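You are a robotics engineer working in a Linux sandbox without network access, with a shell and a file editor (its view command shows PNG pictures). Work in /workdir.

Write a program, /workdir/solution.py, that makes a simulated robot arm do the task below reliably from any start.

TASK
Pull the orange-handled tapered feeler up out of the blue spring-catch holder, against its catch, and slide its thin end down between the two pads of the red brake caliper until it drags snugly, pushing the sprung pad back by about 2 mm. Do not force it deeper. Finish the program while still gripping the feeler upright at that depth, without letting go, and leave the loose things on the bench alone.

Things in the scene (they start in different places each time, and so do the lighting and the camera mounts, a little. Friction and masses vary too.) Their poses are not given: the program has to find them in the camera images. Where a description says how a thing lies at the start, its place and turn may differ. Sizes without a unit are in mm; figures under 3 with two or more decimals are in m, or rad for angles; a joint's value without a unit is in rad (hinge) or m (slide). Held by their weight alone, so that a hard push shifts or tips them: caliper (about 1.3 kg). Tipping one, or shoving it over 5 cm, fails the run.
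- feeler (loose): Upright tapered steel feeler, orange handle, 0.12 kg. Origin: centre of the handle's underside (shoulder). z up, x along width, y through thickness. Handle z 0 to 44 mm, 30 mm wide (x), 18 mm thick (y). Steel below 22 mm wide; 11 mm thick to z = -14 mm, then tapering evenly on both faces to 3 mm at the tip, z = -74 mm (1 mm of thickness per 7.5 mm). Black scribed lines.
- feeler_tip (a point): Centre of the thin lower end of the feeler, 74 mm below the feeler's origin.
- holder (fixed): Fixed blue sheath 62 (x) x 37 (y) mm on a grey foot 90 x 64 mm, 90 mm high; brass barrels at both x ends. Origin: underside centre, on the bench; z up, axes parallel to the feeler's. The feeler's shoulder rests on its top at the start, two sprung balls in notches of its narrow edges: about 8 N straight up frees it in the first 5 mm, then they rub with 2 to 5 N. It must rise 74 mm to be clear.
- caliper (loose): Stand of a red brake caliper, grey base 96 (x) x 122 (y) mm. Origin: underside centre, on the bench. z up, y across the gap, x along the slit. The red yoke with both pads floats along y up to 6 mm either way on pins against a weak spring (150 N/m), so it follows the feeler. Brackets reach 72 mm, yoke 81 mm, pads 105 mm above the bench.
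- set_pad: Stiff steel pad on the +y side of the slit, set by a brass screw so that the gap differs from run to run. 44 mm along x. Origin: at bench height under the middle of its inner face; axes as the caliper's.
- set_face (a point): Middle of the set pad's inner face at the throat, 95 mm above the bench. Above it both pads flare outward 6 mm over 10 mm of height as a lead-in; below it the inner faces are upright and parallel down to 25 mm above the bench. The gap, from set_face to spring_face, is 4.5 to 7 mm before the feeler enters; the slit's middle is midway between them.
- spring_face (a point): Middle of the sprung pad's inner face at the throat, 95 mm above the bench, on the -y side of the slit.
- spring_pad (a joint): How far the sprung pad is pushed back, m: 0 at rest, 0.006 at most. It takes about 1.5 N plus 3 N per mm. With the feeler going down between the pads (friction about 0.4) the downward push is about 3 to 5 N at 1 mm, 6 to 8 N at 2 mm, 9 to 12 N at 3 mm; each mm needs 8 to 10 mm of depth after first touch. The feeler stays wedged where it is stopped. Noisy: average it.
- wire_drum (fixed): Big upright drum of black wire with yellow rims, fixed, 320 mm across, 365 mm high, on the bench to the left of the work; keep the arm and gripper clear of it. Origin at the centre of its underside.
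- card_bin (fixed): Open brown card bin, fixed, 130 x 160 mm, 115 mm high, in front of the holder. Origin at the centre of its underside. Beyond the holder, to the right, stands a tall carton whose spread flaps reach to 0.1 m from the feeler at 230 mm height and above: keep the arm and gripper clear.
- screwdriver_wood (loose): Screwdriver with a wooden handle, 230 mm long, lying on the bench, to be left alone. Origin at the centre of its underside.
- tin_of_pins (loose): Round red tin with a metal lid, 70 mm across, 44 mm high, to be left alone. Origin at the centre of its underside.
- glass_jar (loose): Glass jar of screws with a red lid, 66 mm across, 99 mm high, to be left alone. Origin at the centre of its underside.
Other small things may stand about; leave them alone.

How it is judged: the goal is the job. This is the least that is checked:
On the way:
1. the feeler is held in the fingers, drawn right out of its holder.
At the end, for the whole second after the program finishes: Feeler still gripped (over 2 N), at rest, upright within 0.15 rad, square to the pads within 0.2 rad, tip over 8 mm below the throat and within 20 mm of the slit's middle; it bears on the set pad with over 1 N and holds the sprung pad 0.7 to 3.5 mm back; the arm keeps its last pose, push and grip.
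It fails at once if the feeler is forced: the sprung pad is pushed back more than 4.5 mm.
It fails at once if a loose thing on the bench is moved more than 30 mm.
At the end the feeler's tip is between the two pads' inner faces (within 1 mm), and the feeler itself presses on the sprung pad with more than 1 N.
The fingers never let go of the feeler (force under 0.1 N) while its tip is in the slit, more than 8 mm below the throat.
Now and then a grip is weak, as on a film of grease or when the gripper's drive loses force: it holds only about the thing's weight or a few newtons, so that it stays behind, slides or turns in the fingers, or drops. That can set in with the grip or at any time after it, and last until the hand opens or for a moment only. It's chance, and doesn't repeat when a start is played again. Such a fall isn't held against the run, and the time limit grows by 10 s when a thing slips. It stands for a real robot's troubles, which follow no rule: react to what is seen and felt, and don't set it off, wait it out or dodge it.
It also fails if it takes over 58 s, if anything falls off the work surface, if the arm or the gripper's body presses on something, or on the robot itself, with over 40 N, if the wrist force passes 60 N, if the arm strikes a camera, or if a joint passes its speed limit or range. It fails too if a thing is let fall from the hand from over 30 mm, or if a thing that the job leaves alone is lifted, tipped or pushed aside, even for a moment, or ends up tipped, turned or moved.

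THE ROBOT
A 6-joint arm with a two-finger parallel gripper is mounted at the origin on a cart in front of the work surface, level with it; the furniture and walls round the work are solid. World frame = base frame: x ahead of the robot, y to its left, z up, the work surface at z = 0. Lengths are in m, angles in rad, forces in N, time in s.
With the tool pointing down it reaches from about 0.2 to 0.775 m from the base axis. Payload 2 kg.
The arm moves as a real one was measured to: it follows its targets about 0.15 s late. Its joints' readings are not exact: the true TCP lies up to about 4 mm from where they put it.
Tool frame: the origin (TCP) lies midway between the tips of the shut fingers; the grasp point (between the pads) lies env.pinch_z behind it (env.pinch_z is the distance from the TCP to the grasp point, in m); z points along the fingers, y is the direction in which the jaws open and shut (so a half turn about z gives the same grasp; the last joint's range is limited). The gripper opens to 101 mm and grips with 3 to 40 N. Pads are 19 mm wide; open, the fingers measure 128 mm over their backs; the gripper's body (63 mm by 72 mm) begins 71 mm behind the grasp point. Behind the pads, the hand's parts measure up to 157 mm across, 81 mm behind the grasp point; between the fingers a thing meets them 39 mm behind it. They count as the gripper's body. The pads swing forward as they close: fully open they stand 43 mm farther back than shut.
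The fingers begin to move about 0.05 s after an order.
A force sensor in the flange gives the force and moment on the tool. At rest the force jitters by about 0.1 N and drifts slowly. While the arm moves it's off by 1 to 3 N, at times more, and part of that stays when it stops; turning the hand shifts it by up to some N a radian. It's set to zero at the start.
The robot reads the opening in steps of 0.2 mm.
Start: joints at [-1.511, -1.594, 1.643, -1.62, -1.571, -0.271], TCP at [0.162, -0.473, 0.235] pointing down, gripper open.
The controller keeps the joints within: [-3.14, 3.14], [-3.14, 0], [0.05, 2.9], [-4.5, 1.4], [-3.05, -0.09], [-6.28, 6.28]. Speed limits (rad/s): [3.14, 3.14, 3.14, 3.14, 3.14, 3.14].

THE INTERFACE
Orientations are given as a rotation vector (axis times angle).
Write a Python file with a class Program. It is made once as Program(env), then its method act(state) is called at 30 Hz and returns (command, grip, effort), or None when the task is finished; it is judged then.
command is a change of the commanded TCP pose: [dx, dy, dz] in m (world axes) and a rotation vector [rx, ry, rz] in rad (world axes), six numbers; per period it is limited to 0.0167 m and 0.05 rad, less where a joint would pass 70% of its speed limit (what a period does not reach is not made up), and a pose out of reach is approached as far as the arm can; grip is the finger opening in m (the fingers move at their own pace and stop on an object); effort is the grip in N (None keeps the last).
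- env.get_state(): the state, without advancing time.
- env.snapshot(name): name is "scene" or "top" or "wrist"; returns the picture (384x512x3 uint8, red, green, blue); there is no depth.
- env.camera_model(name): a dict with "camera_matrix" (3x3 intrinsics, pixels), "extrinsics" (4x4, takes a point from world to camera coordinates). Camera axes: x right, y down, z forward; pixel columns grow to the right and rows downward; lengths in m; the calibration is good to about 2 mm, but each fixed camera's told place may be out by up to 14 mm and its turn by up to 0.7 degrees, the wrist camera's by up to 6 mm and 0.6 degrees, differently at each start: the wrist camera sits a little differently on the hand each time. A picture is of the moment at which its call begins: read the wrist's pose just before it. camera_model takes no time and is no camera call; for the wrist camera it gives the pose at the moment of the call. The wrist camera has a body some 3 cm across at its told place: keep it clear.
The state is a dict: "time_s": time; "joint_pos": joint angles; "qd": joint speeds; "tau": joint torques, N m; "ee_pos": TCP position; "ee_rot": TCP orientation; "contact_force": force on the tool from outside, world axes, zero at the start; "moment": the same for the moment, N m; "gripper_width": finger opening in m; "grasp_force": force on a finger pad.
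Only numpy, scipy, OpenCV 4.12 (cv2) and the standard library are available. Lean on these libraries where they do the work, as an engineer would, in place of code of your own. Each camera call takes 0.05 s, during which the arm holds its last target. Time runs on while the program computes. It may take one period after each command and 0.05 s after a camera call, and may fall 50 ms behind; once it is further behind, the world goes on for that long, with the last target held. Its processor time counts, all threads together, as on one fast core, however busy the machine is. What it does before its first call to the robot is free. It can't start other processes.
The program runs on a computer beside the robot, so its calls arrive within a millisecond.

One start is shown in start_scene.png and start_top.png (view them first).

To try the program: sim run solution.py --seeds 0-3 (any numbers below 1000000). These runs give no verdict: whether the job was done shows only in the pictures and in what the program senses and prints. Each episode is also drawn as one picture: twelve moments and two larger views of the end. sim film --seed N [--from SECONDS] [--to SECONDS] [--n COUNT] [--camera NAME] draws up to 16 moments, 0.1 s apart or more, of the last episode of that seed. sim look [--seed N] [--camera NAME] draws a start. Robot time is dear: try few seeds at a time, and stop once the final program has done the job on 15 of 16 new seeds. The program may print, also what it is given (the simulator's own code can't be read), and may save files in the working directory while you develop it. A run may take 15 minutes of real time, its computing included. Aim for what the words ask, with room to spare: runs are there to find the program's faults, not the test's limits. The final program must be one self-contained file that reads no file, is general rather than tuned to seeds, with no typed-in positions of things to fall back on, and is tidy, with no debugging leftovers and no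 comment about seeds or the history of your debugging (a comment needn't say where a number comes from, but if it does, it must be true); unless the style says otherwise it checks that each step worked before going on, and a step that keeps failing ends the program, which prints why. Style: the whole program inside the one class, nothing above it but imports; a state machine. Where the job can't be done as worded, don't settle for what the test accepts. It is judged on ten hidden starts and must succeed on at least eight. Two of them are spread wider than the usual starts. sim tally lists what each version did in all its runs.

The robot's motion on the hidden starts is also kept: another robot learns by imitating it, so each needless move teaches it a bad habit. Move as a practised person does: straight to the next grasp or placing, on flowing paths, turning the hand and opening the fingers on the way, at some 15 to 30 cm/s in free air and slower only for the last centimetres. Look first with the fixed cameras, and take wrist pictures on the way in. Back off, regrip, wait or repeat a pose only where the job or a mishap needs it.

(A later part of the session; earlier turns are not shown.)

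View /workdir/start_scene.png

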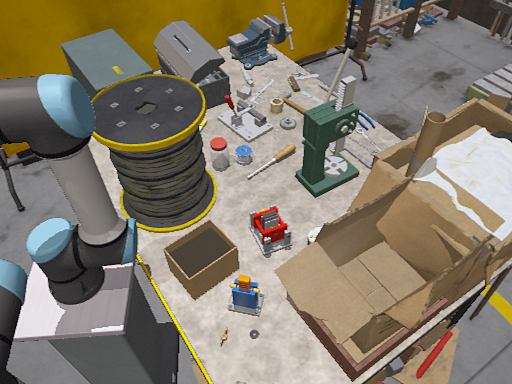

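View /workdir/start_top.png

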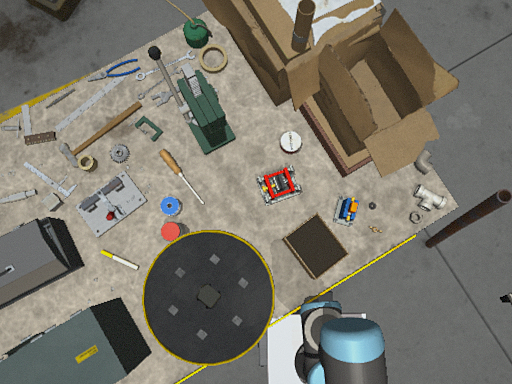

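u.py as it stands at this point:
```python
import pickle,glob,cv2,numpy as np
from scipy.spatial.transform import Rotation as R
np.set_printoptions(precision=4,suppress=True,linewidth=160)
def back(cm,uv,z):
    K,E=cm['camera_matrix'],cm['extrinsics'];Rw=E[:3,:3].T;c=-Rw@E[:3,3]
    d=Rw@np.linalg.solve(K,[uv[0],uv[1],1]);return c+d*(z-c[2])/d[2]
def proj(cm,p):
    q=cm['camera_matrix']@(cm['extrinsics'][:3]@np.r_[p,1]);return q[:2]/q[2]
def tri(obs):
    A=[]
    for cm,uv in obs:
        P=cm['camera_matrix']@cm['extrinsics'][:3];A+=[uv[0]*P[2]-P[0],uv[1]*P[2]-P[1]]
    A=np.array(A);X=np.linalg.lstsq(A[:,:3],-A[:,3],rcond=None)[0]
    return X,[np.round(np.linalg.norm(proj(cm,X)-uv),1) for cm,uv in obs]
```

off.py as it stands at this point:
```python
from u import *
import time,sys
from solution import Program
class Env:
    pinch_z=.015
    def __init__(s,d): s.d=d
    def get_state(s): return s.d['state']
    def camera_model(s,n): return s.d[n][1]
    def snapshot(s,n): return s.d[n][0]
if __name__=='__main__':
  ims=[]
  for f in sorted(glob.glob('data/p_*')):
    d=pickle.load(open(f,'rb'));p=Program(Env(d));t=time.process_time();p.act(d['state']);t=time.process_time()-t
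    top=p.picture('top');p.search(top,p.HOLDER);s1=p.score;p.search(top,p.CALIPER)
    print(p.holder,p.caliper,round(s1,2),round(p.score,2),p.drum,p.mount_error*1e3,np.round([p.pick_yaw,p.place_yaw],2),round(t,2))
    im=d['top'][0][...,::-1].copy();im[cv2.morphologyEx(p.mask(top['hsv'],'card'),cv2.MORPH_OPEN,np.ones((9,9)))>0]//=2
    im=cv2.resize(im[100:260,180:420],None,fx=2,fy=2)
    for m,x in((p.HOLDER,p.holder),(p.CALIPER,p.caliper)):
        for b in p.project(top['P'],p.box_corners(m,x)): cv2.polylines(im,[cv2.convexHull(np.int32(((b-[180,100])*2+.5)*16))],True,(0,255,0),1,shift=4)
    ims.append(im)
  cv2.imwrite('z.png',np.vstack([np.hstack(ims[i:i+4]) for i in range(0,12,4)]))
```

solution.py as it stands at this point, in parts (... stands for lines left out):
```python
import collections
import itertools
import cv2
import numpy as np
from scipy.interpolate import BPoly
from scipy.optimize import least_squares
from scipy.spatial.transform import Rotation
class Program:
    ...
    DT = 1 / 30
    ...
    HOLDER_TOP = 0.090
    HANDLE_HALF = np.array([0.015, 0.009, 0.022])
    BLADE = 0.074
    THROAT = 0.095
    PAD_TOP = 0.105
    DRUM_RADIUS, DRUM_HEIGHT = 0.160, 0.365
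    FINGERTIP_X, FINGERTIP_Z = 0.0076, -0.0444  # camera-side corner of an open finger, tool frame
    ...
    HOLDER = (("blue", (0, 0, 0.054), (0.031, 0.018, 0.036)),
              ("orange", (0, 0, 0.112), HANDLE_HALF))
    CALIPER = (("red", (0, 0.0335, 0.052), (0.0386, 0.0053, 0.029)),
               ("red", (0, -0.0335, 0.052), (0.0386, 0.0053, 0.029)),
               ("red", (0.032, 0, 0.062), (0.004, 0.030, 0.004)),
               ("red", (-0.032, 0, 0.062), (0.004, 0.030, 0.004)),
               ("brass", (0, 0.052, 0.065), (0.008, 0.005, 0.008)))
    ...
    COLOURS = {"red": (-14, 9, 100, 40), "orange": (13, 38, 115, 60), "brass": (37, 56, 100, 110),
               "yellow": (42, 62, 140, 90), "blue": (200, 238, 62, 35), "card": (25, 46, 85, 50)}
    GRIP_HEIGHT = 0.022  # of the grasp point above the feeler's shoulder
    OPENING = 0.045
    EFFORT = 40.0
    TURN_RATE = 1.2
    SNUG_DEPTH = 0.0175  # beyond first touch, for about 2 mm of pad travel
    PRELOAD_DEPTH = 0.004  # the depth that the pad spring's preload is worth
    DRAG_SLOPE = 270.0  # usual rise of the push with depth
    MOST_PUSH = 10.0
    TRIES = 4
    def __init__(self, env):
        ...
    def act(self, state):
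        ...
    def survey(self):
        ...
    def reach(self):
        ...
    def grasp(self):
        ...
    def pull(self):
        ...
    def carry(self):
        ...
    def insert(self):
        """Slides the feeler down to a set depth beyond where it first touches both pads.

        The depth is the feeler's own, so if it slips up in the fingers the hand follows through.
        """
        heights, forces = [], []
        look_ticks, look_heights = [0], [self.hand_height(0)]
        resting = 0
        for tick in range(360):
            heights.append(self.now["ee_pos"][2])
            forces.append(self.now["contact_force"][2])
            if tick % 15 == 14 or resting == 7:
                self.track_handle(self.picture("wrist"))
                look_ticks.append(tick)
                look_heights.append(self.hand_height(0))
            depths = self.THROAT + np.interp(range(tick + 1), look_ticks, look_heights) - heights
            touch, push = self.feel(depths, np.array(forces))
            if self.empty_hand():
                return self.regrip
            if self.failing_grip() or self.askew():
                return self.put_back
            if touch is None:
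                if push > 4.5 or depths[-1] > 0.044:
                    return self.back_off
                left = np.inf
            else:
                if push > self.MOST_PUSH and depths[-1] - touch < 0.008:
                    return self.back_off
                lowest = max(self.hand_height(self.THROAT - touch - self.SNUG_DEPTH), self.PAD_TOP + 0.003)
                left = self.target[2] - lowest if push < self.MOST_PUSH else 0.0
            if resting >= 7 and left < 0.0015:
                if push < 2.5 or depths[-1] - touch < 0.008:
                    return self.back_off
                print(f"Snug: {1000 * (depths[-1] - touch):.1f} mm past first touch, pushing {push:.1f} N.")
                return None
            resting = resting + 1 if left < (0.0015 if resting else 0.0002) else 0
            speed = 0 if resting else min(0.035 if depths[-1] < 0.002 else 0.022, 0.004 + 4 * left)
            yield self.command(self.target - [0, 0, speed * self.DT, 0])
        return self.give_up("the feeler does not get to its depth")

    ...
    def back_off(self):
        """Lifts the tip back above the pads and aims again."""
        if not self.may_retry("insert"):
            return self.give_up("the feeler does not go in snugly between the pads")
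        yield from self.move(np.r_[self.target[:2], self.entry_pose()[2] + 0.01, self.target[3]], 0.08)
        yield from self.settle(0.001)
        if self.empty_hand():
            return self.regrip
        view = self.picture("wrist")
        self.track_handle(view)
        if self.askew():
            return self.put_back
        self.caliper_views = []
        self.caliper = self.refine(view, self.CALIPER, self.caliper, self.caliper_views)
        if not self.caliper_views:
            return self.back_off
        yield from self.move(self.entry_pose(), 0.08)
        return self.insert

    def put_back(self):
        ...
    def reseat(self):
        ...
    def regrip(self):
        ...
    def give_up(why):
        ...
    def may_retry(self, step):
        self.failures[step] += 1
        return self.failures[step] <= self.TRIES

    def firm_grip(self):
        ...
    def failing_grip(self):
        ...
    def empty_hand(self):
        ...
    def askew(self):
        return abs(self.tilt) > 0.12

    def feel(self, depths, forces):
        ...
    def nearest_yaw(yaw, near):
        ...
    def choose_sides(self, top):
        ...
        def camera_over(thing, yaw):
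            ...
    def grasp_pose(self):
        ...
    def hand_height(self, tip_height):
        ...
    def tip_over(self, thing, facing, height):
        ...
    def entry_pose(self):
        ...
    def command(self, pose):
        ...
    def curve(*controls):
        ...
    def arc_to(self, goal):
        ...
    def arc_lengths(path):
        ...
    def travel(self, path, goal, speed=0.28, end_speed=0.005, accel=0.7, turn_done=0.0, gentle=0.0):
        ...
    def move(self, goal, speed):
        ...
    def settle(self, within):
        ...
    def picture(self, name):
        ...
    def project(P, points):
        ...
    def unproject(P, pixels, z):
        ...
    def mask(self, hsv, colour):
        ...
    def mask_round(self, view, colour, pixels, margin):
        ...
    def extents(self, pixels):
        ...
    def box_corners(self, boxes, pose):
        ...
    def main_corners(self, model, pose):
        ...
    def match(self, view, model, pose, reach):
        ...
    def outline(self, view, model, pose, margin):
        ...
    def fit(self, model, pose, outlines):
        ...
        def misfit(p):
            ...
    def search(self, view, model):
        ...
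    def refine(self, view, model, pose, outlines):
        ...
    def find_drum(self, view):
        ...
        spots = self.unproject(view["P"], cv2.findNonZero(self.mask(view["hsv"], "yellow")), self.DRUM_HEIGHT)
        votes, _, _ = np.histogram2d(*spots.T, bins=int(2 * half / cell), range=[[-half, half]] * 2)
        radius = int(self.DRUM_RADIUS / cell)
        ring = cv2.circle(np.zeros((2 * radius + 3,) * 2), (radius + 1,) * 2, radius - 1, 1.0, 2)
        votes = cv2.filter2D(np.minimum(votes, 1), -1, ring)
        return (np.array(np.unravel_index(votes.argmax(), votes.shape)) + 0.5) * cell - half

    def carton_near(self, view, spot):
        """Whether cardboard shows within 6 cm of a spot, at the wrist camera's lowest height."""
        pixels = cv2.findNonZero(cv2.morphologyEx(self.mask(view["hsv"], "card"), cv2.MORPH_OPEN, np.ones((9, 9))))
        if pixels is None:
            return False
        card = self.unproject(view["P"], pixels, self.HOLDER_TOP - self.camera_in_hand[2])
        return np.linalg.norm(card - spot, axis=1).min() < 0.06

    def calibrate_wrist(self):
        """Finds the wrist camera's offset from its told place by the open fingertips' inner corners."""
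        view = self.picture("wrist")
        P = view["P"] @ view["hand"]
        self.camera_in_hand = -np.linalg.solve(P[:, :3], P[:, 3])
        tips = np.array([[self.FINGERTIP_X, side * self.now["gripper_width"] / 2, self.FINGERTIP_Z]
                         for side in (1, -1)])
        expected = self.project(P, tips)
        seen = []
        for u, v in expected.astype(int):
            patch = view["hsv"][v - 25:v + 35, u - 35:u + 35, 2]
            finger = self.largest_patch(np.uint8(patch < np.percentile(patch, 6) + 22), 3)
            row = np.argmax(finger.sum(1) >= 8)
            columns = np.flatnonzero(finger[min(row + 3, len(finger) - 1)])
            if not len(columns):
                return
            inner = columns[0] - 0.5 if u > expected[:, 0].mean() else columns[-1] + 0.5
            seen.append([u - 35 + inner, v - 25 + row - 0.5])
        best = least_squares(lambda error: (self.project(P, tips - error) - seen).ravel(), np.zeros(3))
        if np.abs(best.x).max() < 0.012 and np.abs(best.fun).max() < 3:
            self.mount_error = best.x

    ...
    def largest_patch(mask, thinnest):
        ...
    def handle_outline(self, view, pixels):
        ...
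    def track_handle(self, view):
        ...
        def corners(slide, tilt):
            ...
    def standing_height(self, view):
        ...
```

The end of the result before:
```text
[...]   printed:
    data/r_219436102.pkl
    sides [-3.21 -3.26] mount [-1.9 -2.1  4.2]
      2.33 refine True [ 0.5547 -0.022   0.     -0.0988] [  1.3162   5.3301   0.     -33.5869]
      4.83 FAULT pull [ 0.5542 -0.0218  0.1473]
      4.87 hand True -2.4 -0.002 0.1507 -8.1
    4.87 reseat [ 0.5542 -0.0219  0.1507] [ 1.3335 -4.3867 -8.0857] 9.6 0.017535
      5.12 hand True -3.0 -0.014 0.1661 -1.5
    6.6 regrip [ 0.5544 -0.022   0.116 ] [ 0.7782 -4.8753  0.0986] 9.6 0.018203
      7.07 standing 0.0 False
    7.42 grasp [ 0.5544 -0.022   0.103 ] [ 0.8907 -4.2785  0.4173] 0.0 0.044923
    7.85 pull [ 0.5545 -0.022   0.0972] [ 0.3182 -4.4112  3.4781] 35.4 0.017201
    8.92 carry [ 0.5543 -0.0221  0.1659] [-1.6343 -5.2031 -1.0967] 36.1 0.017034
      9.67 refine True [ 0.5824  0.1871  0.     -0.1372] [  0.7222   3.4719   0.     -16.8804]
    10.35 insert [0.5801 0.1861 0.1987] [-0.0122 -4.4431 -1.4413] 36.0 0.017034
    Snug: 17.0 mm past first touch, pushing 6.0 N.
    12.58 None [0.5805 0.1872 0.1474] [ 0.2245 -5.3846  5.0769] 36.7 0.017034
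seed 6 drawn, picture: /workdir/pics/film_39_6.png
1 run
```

```bash
cd /workdir; python3 -c "
from u import *
for f,a,b in [('219544755',13.6,14.8),('219221762',5.6,6.7)]:
  P,L,m=pickle.load(open('data/r_%s.pkl'%f,'rb'));print(f)
  for st,t,n in L:
    if a<st['time_s']<b: print(round(st['time_s'],2),n,round(st['grasp_force'],1),st['gripper_width'],st['ee_pos'],st['contact_force'].round(1))
for f in sorted(glob.glob('data/r_*')):
  P,L,m=pickle.load(open(f,'rb'))
  w=[(round(st['time_s'],2),n) for st,t,n in L if n in('pull','carry','insert') and st['grasp_force']<30]
  if w: print(f,len(w),w[0],w[-1])
"
```

```bash
cd /workdir; sim film --seed 5 --from 7.2 --to 12.2 --n 8 --camera wrist
```

```text
219544755
13.64 pull 35.9 0.017034 [0.5652 0.0504 0.1479] [-1.4  5.5 -2.4]
13.68 pull 35.9 0.017034 [0.5652 0.0504 0.1507] [-2.   6.  -3.4]
13.71 pull 36.0 0.017034 [0.5651 0.0505 0.1534] [-1.9  5.4 -4.1]
13.74 pull 36.0 0.017034 [0.565  0.0505 0.1563] [-2.4  5.4 -3.8]
13.78 pull 36.0 0.017034 [0.565  0.0505 0.1596] [-1.7  6.3 -3.3]
13.81 carry 36.3 0.017034 [0.565  0.0506 0.1631] [-1.3  7.1 -2.1]
13.89 carry 36.2 0.017034 [0.5654 0.0505 0.1715] [-0.3  5.8 -0.3]
13.93 carry 36.2 0.017034 [0.5654 0.0505 0.1739] [-0.6  6.4 -1.4]
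13.96 carry 36.3 0.017034 [0.5653 0.0505 0.1764] [-0.8  5.7 -2.5]
14.04 carry 7.6 0.017869 [0.5653 0.0508 0.1852] [-0.7  6.6 -0.4]
14.07 carry 6.7 0.017869 [0.5654 0.051  0.1886] [-1.5  5.8 -1.5]
14.11 carry 44.6 0.016867 [0.5652 0.0515 0.1922] [-1.2  5.7 -2.6]
14.14 carry 44.6 0.016867 [0.5651 0.0529 0.1965] [-1.1  3.8 -2.6]
14.18 carry 44.6 0.016867 [0.5652 0.0556 0.2014] [-0.4  4.4 -1.3]
14.21 carry 44.6 0.016867 [0.5652 0.0598 0.2063] [-0.   4.5 -0.5]
14.24 carry 44.6 0.016867 [0.5651 0.0654 0.2108] [ 0.6  4.3 -0.5]
14.28 carry 44.6 0.016867 [0.565  0.0722 0.2145] [-0.2  5.  -0.6]
14.31 carry 44.6 0.016867 [0.5647 0.0798 0.2174] [ 0.4  5.6 -0.6]
14.34 carry 44.6 0.016867 [0.5644 0.088  0.2197] [0.3 5.3 0.1]
14.38 carry 44.6 0.016867 [0.5641 0.0966 0.2214] [ 0.2  6.6 -0.5]
14.41 carry 44.6 0.016867 [0.5638 0.1053 0.2227] [ 0.6  6.2 -1.1]
14.44 carry 44.6 0.016867 [0.5634 0.1141 0.2235] [ 0.6  6.2 -0.9]
14.53 carry 44.6 0.016867 [0.5625 0.1343 0.2244] [ 0.5  8.8 -1.2]
14.56 carry 44.7 0.016867 [0.562  0.1402 0.2246] [ 0.   7.2 -1.2]
14.59 carry 44.7 0.016867 [0.5615 0.1458 0.2248] [ 0.9  6.4 -0.8]
14.62 carry 44.7 0.016867 [0.5609 0.1517 0.2252] [ 0.6  5.7 -1.6]
14.66 carry 44.7 0.016867 [0.5603 0.1579 0.2256] [-0.1  6.1 -0.8]
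14.69 carry 44.6 0.016867 [0.5597 0.1641 0.2258] [ 0.4  5.7 -0.6]
14.78 carry 44.7 0.016867 [0.5582 0.1784 0.2249] [ 0.1  8.8 -2.4]
219221762
5.61 carry 35.8 0.017034 [0.5415 0.1078 0.1955] [ 0.9 -1.7 -1.4]
5.64 carry 35.8 0.017034 [0.5407 0.1107 0.2001] [ 1.4 -1.2 -1.6]
5.67 carry 35.8 0.017034 [0.5394 0.1151 0.2047] [ 1.6 -1.9 -1.9]
5.71 carry 35.8 0.017034 [0.5378 0.1207 0.2088] [ 0.9 -2.3 -1. ]
5.74 carry 35.8 0.017034 [0.5357 0.1274 0.2123] [ 1.2 -2.5 -0.4]
5.78 carry 35.8 0.017034 [0.5335 0.1349 0.2151] [ 0.8 -1.5 -0.2]
5.81 carry 35.8 0.017034 [0.531  0.1428 0.2174] [ 1.4 -1.6 -0.8]
5.84 carry 35.8 0.017034 [0.5284 0.151  0.2192] [ 1.3 -0.7 -0.3]
5.88 carry 35.8 0.017034 [0.5257 0.1595 0.2206] [ 1.7 -0.6 -0.2]
5.91 carry 35.8 0.017034 [0.5229 0.1681 0.2217] [ 2.1  0.9 -0.8]
5.94 carry 35.8 0.017034 [0.5202 0.1768 0.2225] [ 1.9 -0.6 -0.5]
5.97 carry 35.8 0.017034 [0.5174 0.1856 0.2231] [ 1.2 -0.1 -1.1]
6.01 carry 35.8 0.017034 [0.5146 0.1944 0.2235] [ 1.5 -0.2 -1.5]
6.04 carry 35.8 0.017034 [0.5117 0.2032 0.2238] [ 0.7 -1.  -1.5]
6.08 carry 14.1 0.017702 [0.509  0.212  0.2239] [ 0.3  0.2 -0.4]
6.16 carry 44.6 0.016867 [0.5025 0.2318 0.2237] [ 1.2  1.3 -1. ]
6.19 carry 44.6 0.016867 [0.5007 0.2377 0.2235] [ 0.4  0.3 -0.4]
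6.22 carry 44.6 0.016867 [0.4997 0.2434 0.2232] [ 1.  -0.9 -1.4]
6.26 carry 44.6 0.016867 [0.4992 0.2495 0.2229] [ 1.  -0.7 -0.9]
6.29 carry 44.6 0.016867 [0.499  0.256  0.2225] [ 0.8 -0.5 -1. ]
6.33 carry 44.6 0.016867 [0.4989 0.2625 0.2218] [ 2.1 -0.9 -1.1]
6.41 carry 44.6 0.016867 [0.498  0.2774 0.2194] [ 1.2  1.5 -0.9]
6.44 carry 44.6 0.016867 [0.4976 0.2816 0.2186] [ 0.9  0.1 -1. ]
6.47 carry 44.6 0.016867 [0.4972 0.2855 0.2178] [ 0.6  0.2 -1.3]
6.51 carry 44.6 0.016867 [0.4968 0.2892 0.2169] [ 0.8  0.6 -0.8]
6.54 carry 44.6 0.016867 [0.4963 0.2927 0.2156] [ 1.1  0.5 -0.3]
6.58 carry 44.6 0.016867 [0.4958 0.2959 0.2138] [ 1.3  0.2 -0.3]
6.61 carry 44.6 0.016867 [0.4953 0.2985 0.2116] [ 0.8  1.  -0.3]
6.69 carry 44.6 0.016867 [0.4945 0.3026 0.2055] [ 1.1  0.3 -1.7]
data/r_218589170.pkl 1 (4.61, 'pull') (4.61, 'pull')
data/r_219021676.pkl 1 (4.56, 'pull') (4.56, 'pull')
data/r_219221762.pkl 71 (6.08, 'carry') (11.07, 'insert')
data/r_219354637.pkl 128 (7.33, 'insert') (11.97, 'insert')
data/r_219544755.pkl 11 (7.21, 'insert') (14.07, 'carry')
data/r_219749966.pkl 1 (4.78, 'pull') (4.78, 'pull')
```

```text
picture: /workdir/pics/part_1_5.png
```

View /workdir/pics/part_1_5.png

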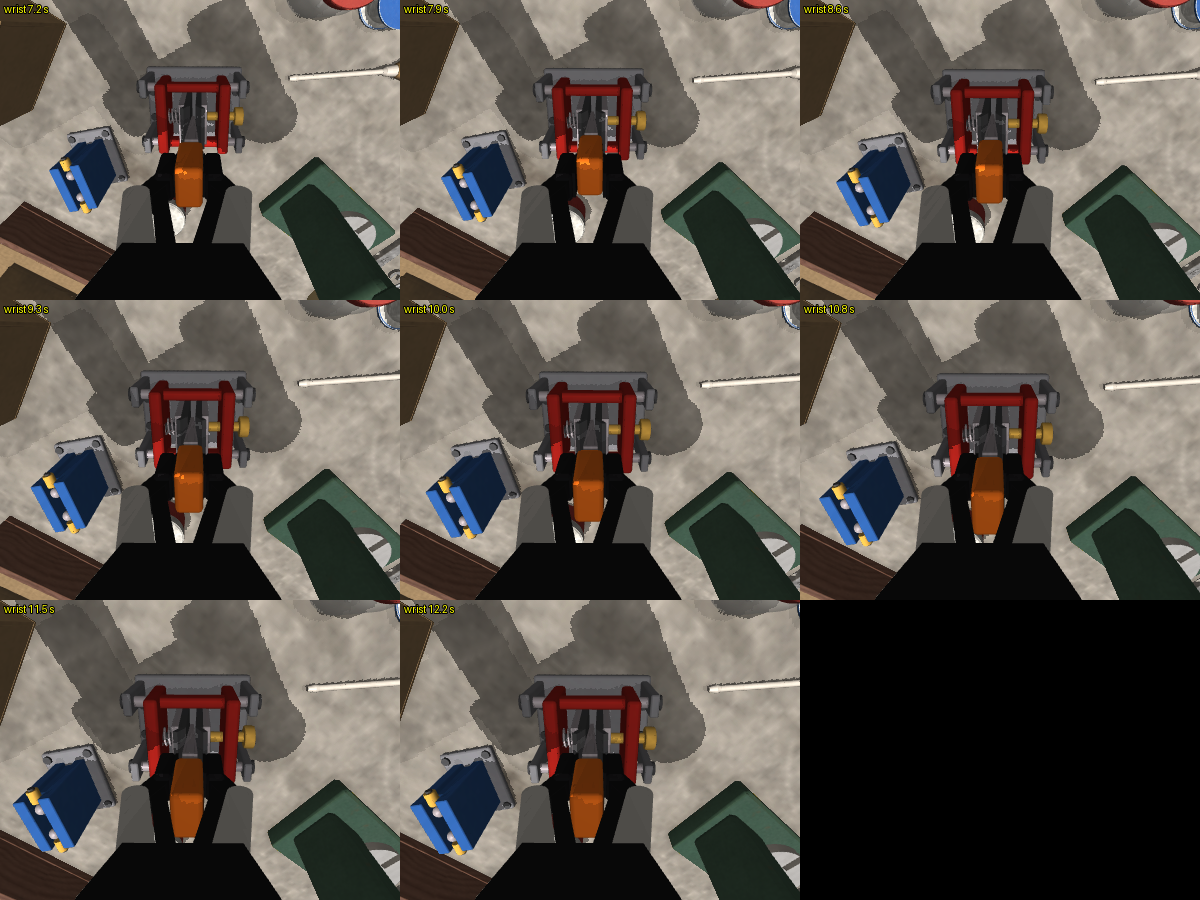

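```bash
cd /workdir; cat > edit.py <<'E'
s=open('solution.py').read()
def rep(a,b,n=1):
    global s
    assert s.count(a)==n,(a,s.count(a)); s=s.replace(a,b)
rep("if tick % 15 == 14 or resting == 7:","if tick - look_ticks[-1] >= (15 if self.firm_grip() else 7) or resting == 7:")
rep('''        return abs(self.tilt) > 0.12''','''        """Whether the feeler leans too far; high between the fingers it is too hidden to tell."""
        return abs(self.tilt) > 0.12 and self.slide < 0.02''')
rep('''        self.failures[step] += 1
''','''        self.failures[step] += 1
        print(f"The {step} failed at {self.now['time_s']:.1f} s.")
''')
rep('may_retry("insert")','may_retry("insertion")')
rep('''pushing {push:.1f} N.")''','''pushing {push:.1f} N; "
                      f"the feeler slid {1000 * self.slide:.0f} mm in the fingers.")''')
open('solution.py','w').write(s)
E
python3 edit.py; sim run solution.py --seeds 200-207 | grep -v -e drawn -e printed:;  sim run solution.py --seeds 208-215 | grep -v -e drawn -e printed:
```

```text
seed 200: ran (12.5 s, 0.1 s of it while the program computed)
  peaks (forces smoothed over 0.04 s; joint_speed as a share of its limit): {'wrist_N': 5.41, 'joint_speed': 0.57}
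    Snug: 15.6 mm past first touch, pushing 4.8 N; the feeler slid 10 mm in the fingers.
seed 201: ran (10.2 s, 0.07 s of it while the program computed)
  peaks (forces smoothed over 0.04 s; joint_speed as a share of its limit): {'wrist_N': 5.6, 'joint_speed': 0.51}
    Snug: 16.9 mm past first touch, pushing 5.9 N; the feeler slid 0 mm in the fingers.
seed 202: ran (10.83 s, 0.08 s of it while the program computed)
  peaks (forces smoothed over 0.04 s; joint_speed as a share of its limit): {'wrist_N': 5.2, 'joint_speed': 0.46}
    Snug: 16.9 mm past first touch, pushing 5.0 N; the feeler slid -0 mm in the fingers.
seed 203: ran (13.17 s, 0.12 s of it while the program computed)
  peaks (forces smoothed over 0.04 s; joint_speed as a share of its limit): {'wrist_N': 5.39, 'joint_speed': 0.53}
    Snug: 16.9 mm past first touch, pushing 5.0 N; the feeler slid 0 mm in the fingers.
seed 204: ran (12.17 s, 0.07 s of it while the program computed)
  peaks (forces smoothed over 0.04 s; joint_speed as a share of its limit): {'wrist_N': 4.98, 'joint_speed': 0.55}
    Snug: 16.5 mm past first touch, pushing 5.2 N; the feeler slid -0 mm in the fingers.
seed 205: ran (10.67 s, 0.07 s of it while the program computed)
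  peaks (forces smoothed over 0.04 s; joint_speed as a share of its limit): {'wrist_N': 5.65, 'joint_speed': 0.53}
    Snug: 16.9 mm past first touch, pushing 6.3 N; the feeler slid -0 mm in the fingers.
seed 206: ran (10.95 s, 0.1 s of it while the program computed)
  peaks (forces smoothed over 0.04 s; joint_speed as a share of its limit): {'wrist_N': 5.13, 'joint_speed': 0.53}
    Snug: 16.7 mm past first touch, pushing 5.8 N; the feeler slid -0 mm in the fingers.
seed 207: ran (10.57 s, 0.09 s of it while the program computed)
  peaks (forces smoothed over 0.04 s; joint_speed as a share of its limit): {'wrist_N': 5.11, 'joint_speed': 0.52}
    Snug: 17.1 mm past first touch, pushing 4.2 N; the feeler slid -1 mm in the fingers.
8 run
seed 208: ran (12.7 s, 0.07 s of it while the program computed)
  peaks (forces smoothed over 0.04 s; joint_speed as a share of its limit): {'wrist_N': 5.33, 'joint_speed': 0.47}
    Snug: 17.0 mm past first touch, pushing 5.0 N; the feeler slid 0 mm in the fingers.
seed 209: ran (10.42 s, 0.05 s of it while the program computed)
  peaks (forces smoothed over 0.04 s; joint_speed as a share of its limit): {'wrist_N': 5.33, 'joint_speed': 0.56}
    Snug: 16.9 mm past first touch, pushing 5.5 N; the feeler slid -0 mm in the fingers.
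seed 210: ran (12.58 s, 0.1 s of it while the program computed)
  peaks (forces smoothed over 0.04 s; joint_speed as a share of its limit): {'wrist_N': 5.55, 'joint_speed': 0.46}
    The grip failed at 4.8 s.
    Snug: 16.8 mm past first touch, pushing 5.5 N; the feeler slid -1 mm in the fingers.
seed 211: ran (12.27 s, 0.1 s of it while the program computed)
  peaks (forces smoothed over 0.04 s; joint_speed as a share of its limit): {'wrist_N': 5.34, 'joint_speed': 0.52}
    Snug: 16.9 mm past first touch, pushing 5.2 N; the feeler slid -0 mm in the fingers.
seed 212: ran (12.26 s, 0.07 s of it while the program computed)
  peaks (forces smoothed over 0.04 s; joint_speed as a share of its limit): {'wrist_N': 5.2, 'joint_speed': 0.45}
    The grip failed at 4.7 s.
    Snug: 17.3 mm past first touch, pushing 5.0 N; the feeler slid -0 mm in the fingers.
seed 213: ran (10.77 s, 0.07 s of it while the program computed)
  peaks (forces smoothed over 0.04 s; joint_speed as a share of its limit): {'wrist_N': 5.21, 'joint_speed': 0.49}
    Snug: 16.9 mm past first touch, pushing 4.7 N; the feeler slid -0 mm in the fingers.
seed 214: ran (10.82 s, 0.07 s of it while the program computed)
  peaks (forces smoothed over 0.04 s; joint_speed as a share of its limit): {'wrist_N': 5.38, 'joint_speed': 0.49}
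    Snug: 16.9 mm past first touch, pushing 4.6 N; the feeler slid -0 mm in the fingers.
seed 215: ran (10.38 s, 0.22 s of it while the program computed)
  peaks (forces smoothed over 0.04 s; joint_speed as a share of its limit): {'wrist_N': 5.44, 'joint_speed': 0.48}
    Snug: 16.8 mm past first touch, pushing 6.0 N; the feeler slid -0 mm in the fingers.
8 run
```

```bash
cd /workdir; python3 -c "
import glob,cv2,numpy as np
o=[]
for s in range(200,216):
    im=cv2.imread(glob.glob('pics/film_*_%d.png'%s)[0]);c=cv2.resize(im[770:1030,160:420],(480,480),interpolation=cv2.INTER_CUBIC);c=cv2.convertScaleAbs(c,alpha=1.4);cv2.putText(c,str(s),(5,25),0,.9,(0,255,0),2);o.append(c)
cv2.imwrite('z.png',np.vstack([np.hstack(o[i:i+4]) for i in range(0,16,4)]))
cv2.imwrite('z2.png',np.vstack([np.hstack([cv2.imread(glob.glob('pics/film_*_%d.png'%s)[0])[:675] for s in r]) for r in((203,204),(208,211))]))
"; sim tally | tail -3
```

View /workdir/z.png

View /workdir/z2.png

```text
version 11, dev_drive.py: 1 runs, on seeds 8; peak wrist force 6 N, highest fall 1 mm, largest shift of a thing to be left alone 0 mm
version 12, dev_misaim.py: 1 runs, on seeds 9; peak wrist force 24 N, highest fall 0 mm, largest shift of a thing to be left alone 0 mm
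version 13, solution.py as it stands: 16 runs, on seeds 200-215; peak wrist force 6 N, highest fall 0 mm, largest shift of a thing to be left alone 0 mm
```

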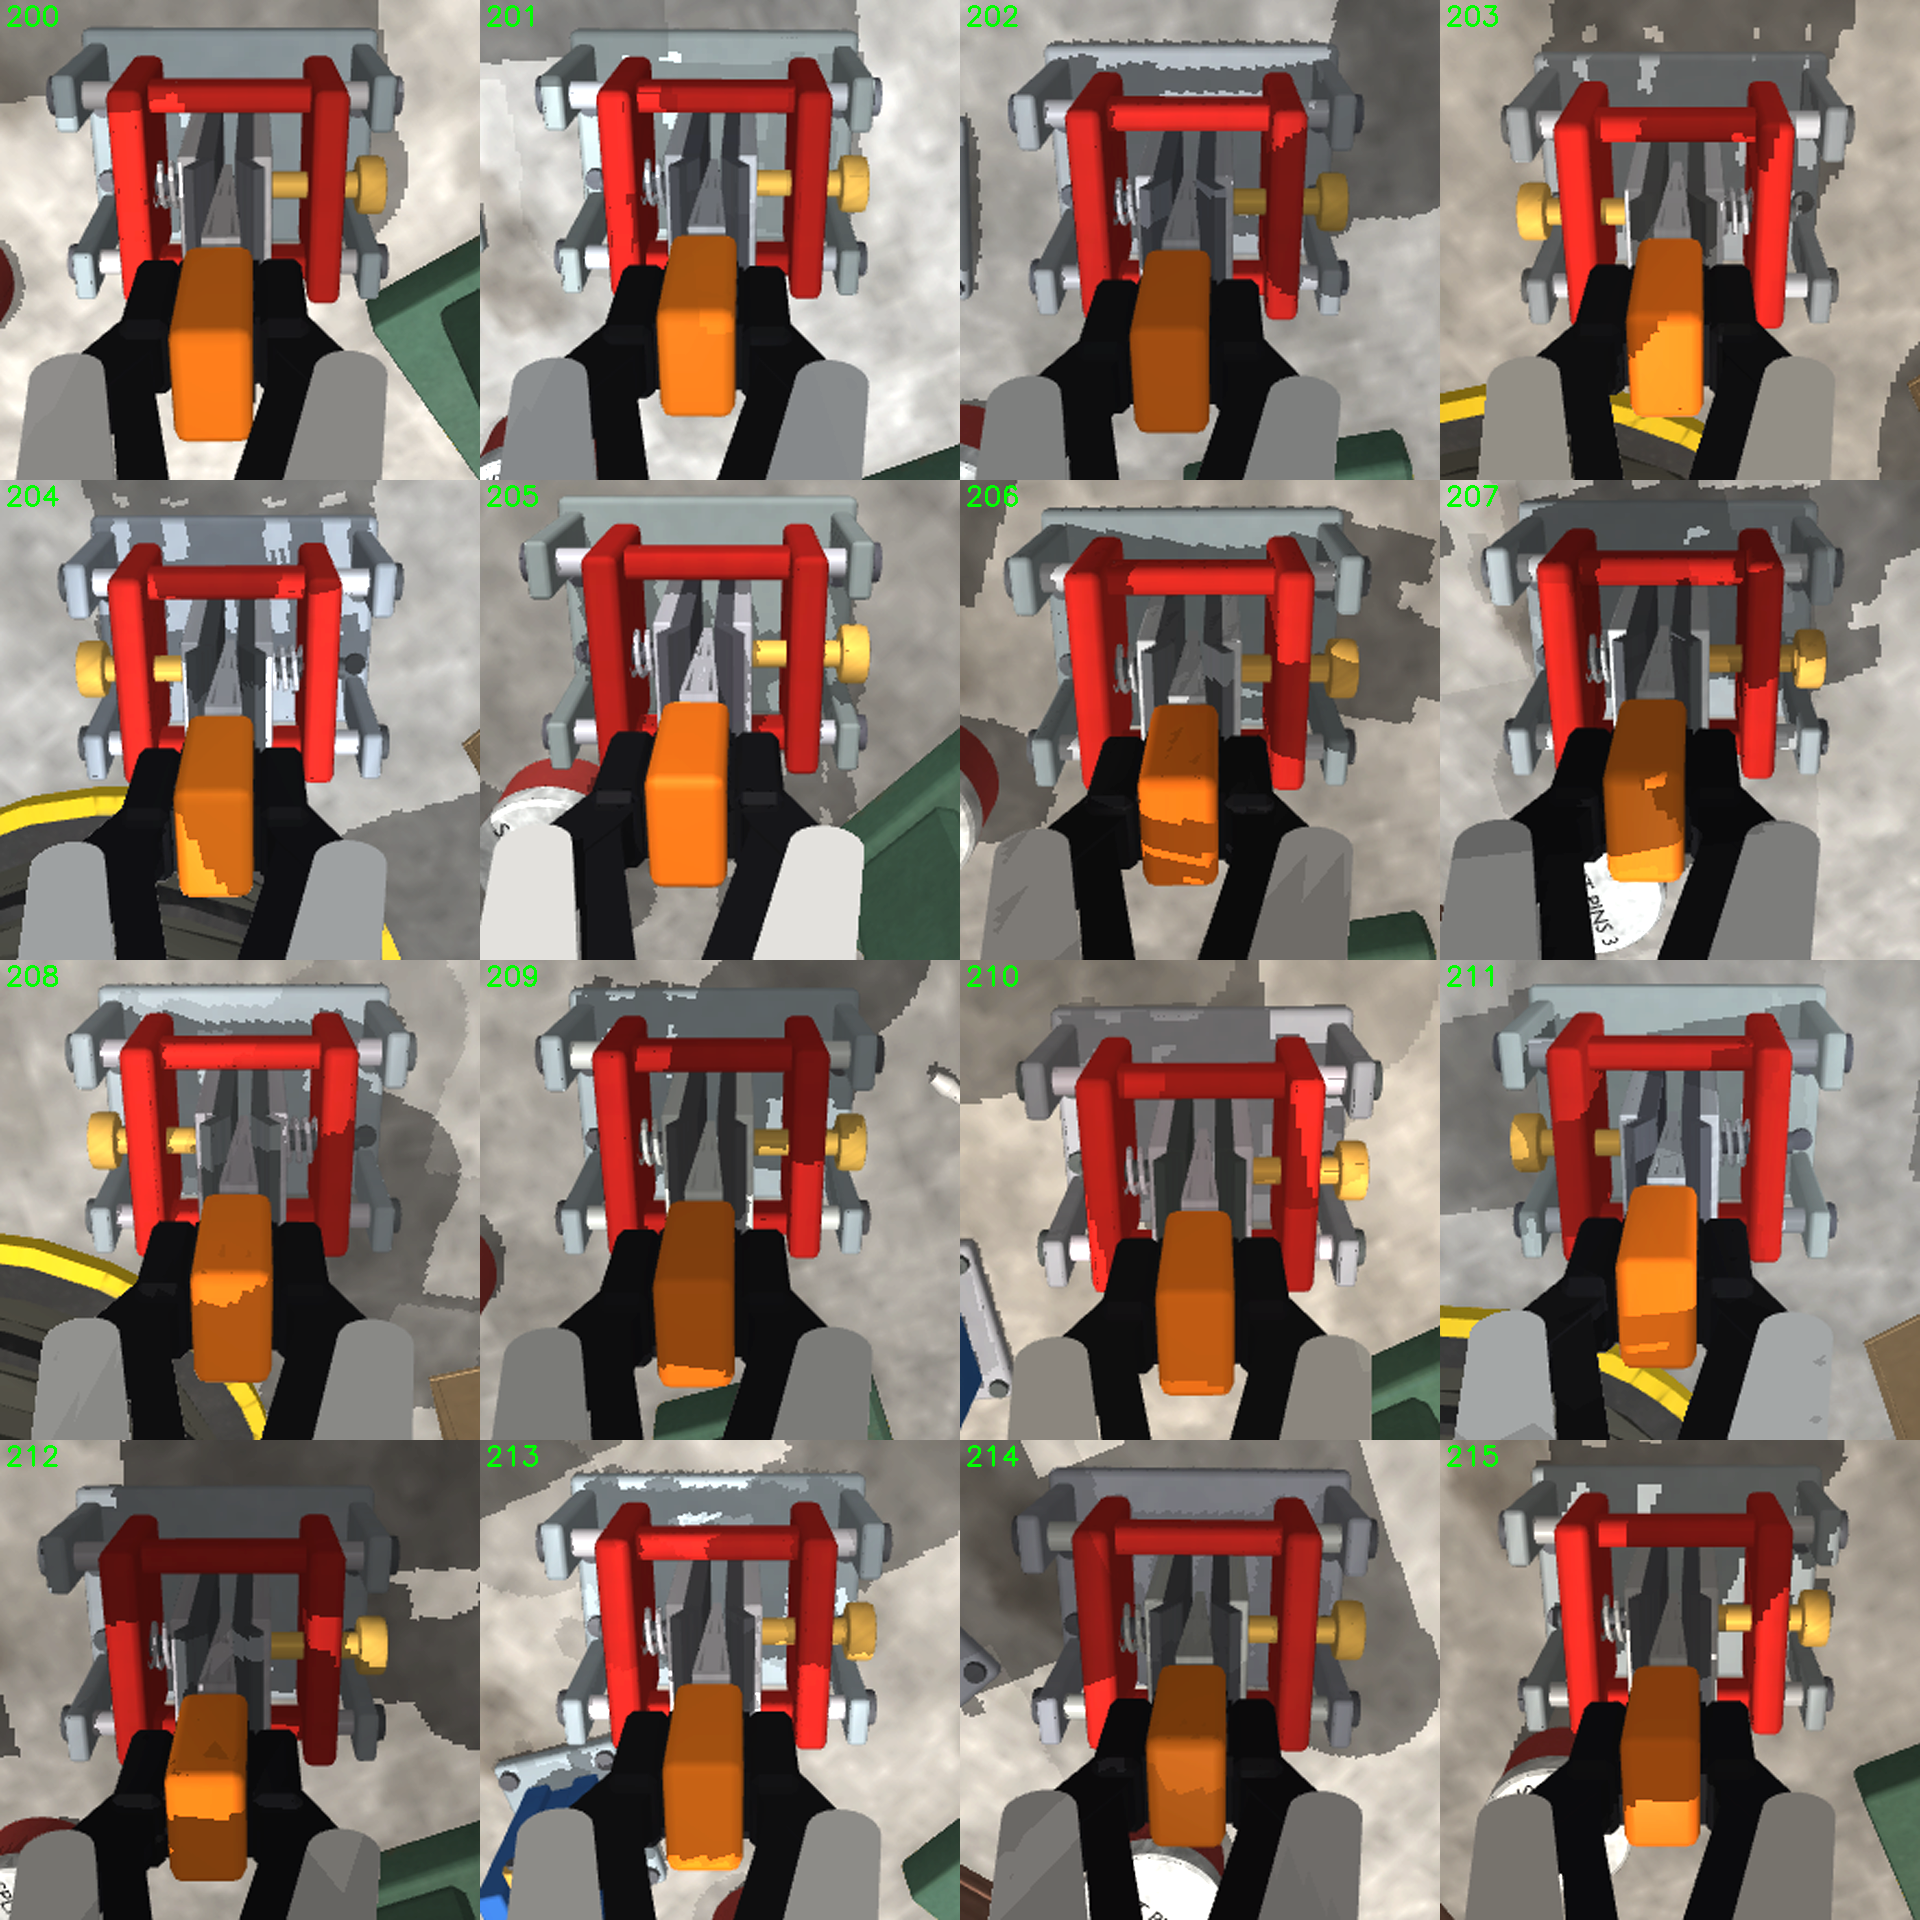

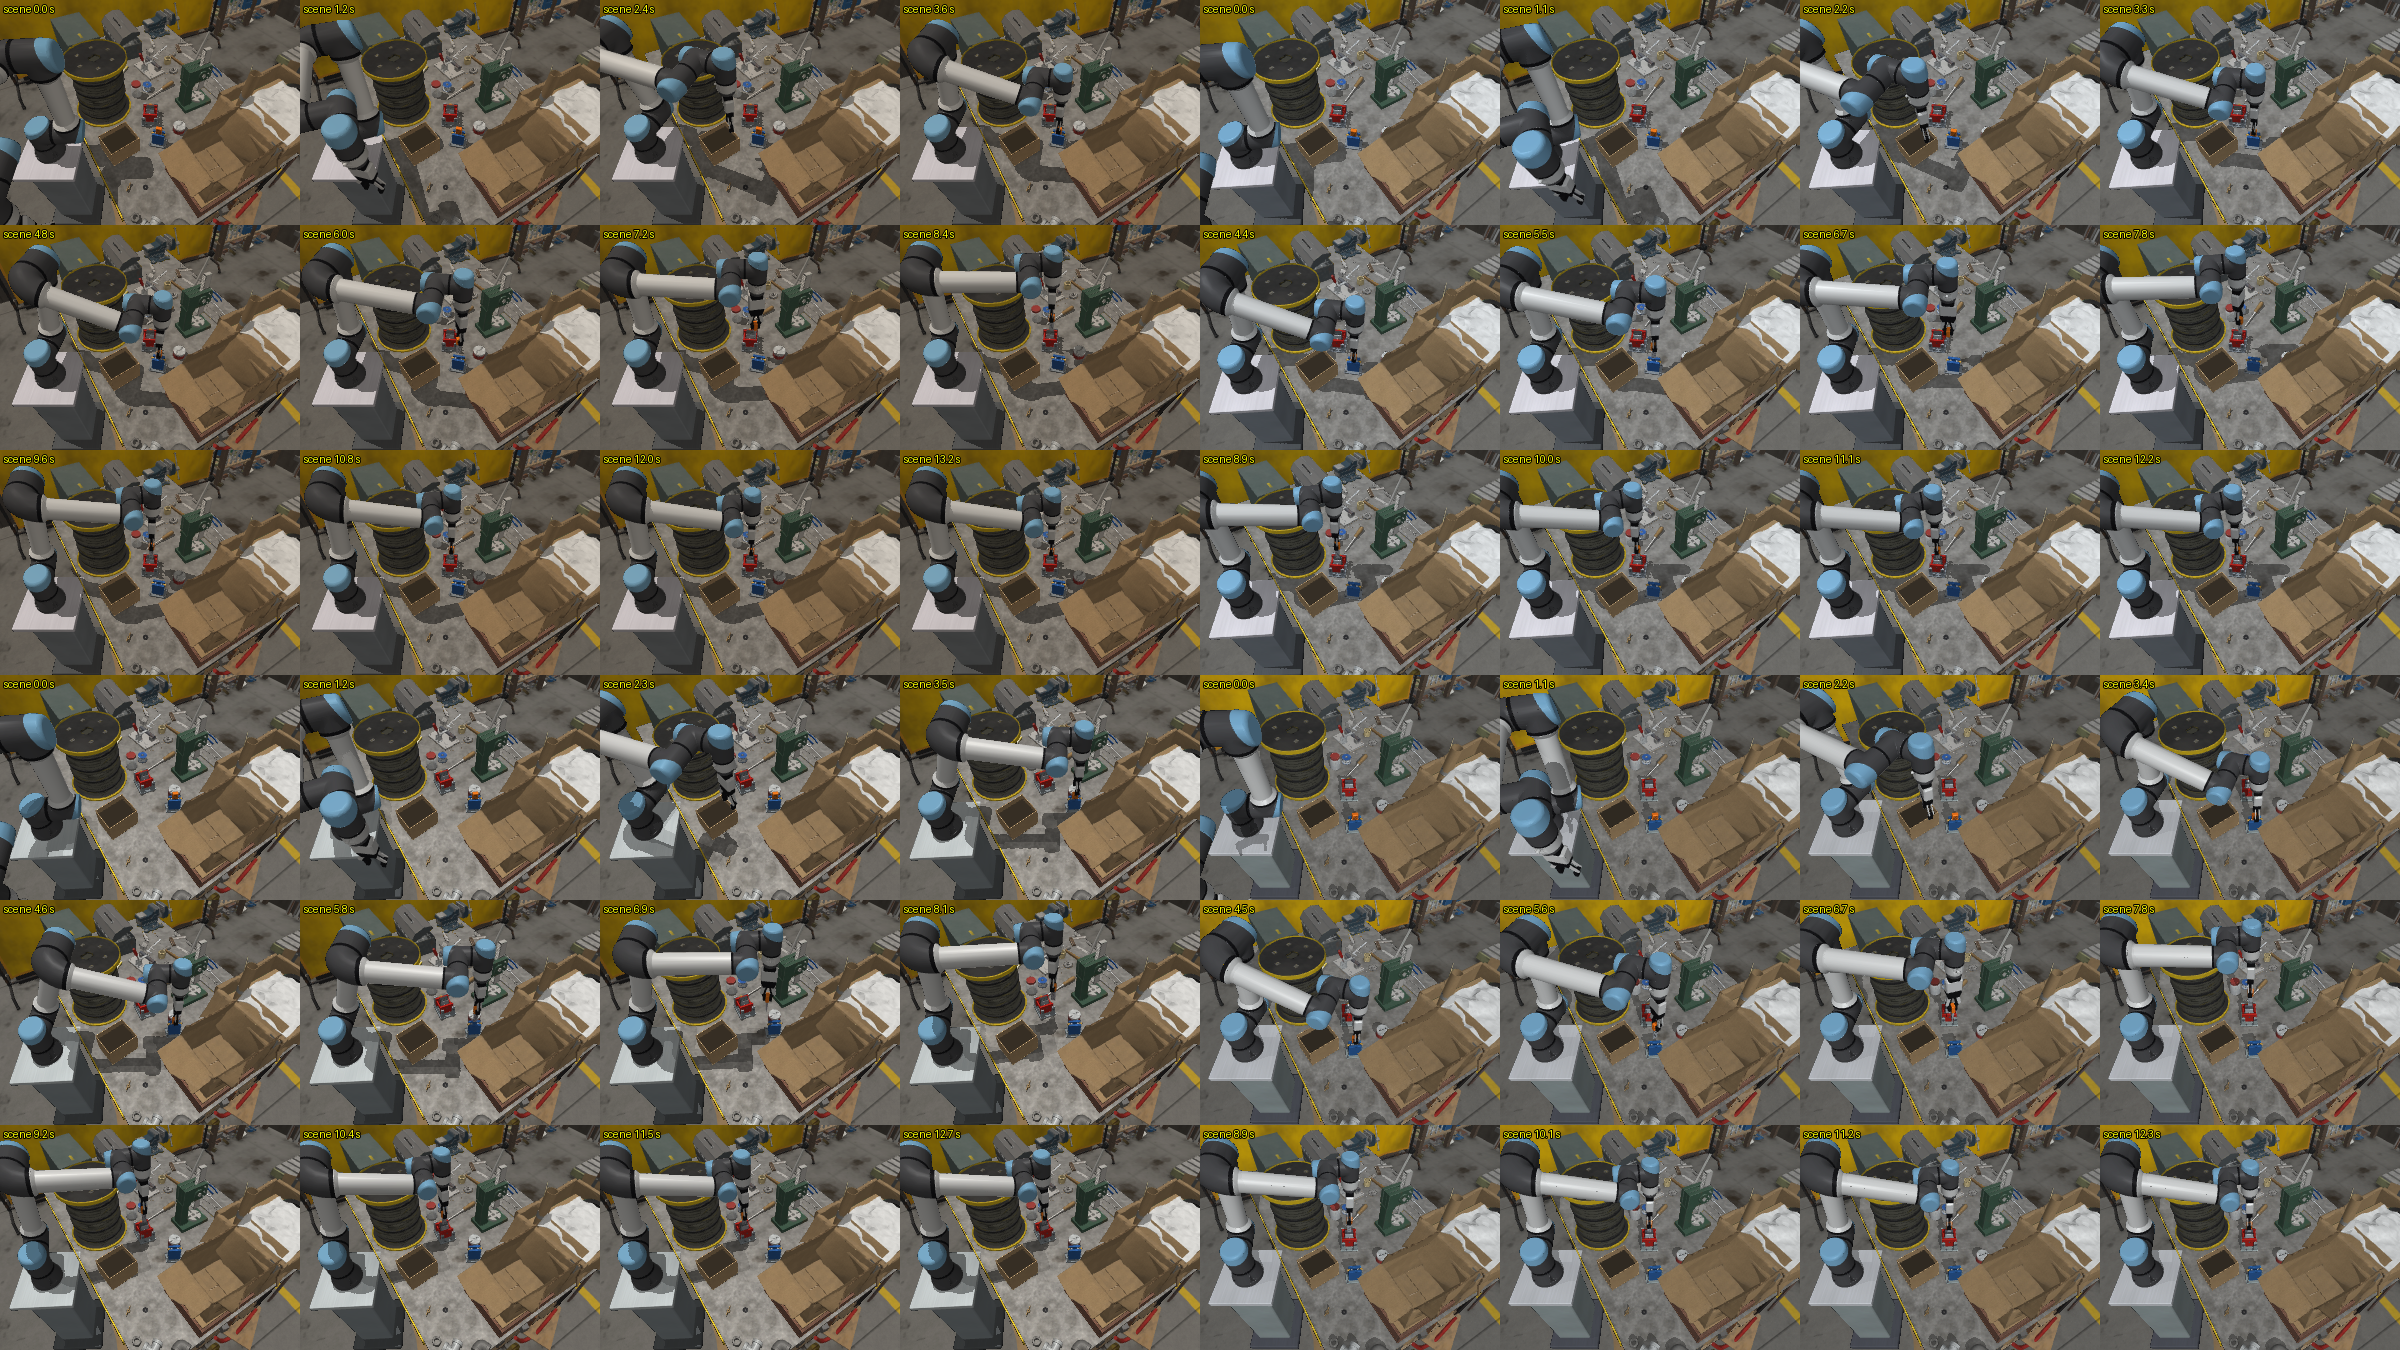

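```bash
cd /workdir; cp solution.py v13.py; cat > edit.py <<'E'
s=open('solution.py').read()
def rep(a,b,n=1):
    global s
    assert s.count(a)==n,(a,s.count(a)); s=s.replace(a,b)
a=s.index('    def carton_near');b=s.index('    def calibrate_wrist')
s=s[:a]+'''    def carton_near(self, top, spot):
        """Whether the wrist camera's way down to a spot passes anything both fixed cameras see as cardboard."""
        lowest = self.HOLDER_TOP - self.camera_in_hand[2]
        points = np.mgrid[-0.05:0.051:0.01, -0.05:0.051:0.01, -0.02:0.101:0.01].reshape(3, -1).T
        points = points[np.hypot(*points.T[:2]) < 0.051] + np.r_[spot, lowest]
        for view in (top, self.picture("scene")):
            card = cv2.morphologyEx(self.mask(view["hsv"], "card"), cv2.MORPH_OPEN, np.ones((9, 9)))
            u, v = np.clip(self.project(view["P"], points), 0, np.array(card.shape[::-1]) - 1).astype(int).T
            points = points[card[v, u] > 0]
        return len(points) > 0

'''+s[b:]
rep('{1000 * self.slide:.0f} mm in','{1000 * abs(self.slide):.0f} mm in')
open('solution.py','w').write(s)
E
python3 edit.py; cat > t4.py <<'E'
from off import *
import v13
# triangulated carton edges
segs=[((.549,-.159,.257),(.648,-.108,.285)),((.549,-.159,.257),(.663,-.333,.25)),((.648,-.108,.285),(.66,-.122,.368)),((.648,-.108,.285),(.87,.0,.285)),((.66,-.122,.368),(.888,-.01,.367)),((.775,.064,.167),(.84,.103,.328))]
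E=np.vstack([np.linspace(a,b,40) for a,b in segs])
for n,f in enumerate(sorted(glob.glob('data/p_*'))):
    d=pickle.load(open(f,'rb'));p=Program(Env(d));p.act(d['state']);top=p.picture('top');q=v13.Program(Env(d));q.camera_in_hand=p.camera_in_hand
    rows=[];worst=9
    for x in np.arange(.80,.55,-.02):
        r=''
        for y in np.arange(.2,-.16,-.02):
            a,b=p.carton_near(top,np.array([x,y])),q.carton_near(top,np.array([x,y]));r+='#' if a else('o' if b else '.')
            if not a: worst=min(worst,min(np.linalg.norm(E-[x,y,z],axis=1).min() for z in(.27,.3,.35)))
        rows.append('%.2f '%x+r)
    print(n,'least true clearance of a spot called free',round(worst,3))
    if n<2: print('\n'.join(rows))
E
python3 t4.py
```

```text
0 least true clearance of a spot called free 0.003
0.80 oooooooooooooooo##
0.78 ooooooooooooooooo#
0.76 .ooooooooooooooooo
0.74 .ooooooooooooooooo
0.72 ....oooooooooooooo
0.70 .......ooooooooooo
0.68 .......ooooooooooo
0.66 ........oooooooooo
0.64 ........oooooooooo
0.62 .........ooooooooo
0.60 ..........oooooooo
0.58 ..........oooooooo
0.56 ...........ooooooo
1 least true clearance of a spot called free 0.048
0.80 o#################
0.78 ooo###############
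0.76 .oooo#############
0.74 ..oooo############
0.72 .....ooo##########
0.70 .......oo#########
0.68 .......oo#########
0.66 ........oo########
0.64 .........o########
0.62 .........ooo######
0.60 ..........oooo####
0.58 ..........ooooo###
0.56 ...........ooooo##
2 least true clearance of a spot called free 0.055
3 least true clearance of a spot called free 0.005
4 least true clearance of a spot called free 0.063
5 least true clearance of a spot called free 0.048
6 least true clearance of a spot called free 0.005
7 least true clearance of a spot called free 0.041
8 least true clearance of a spot called free 0.005
9 least true clearance of a spot called free 0.005
10 least true clearance of a spot called free 0.063
11 least true clearance of a spot called free 0.063
```

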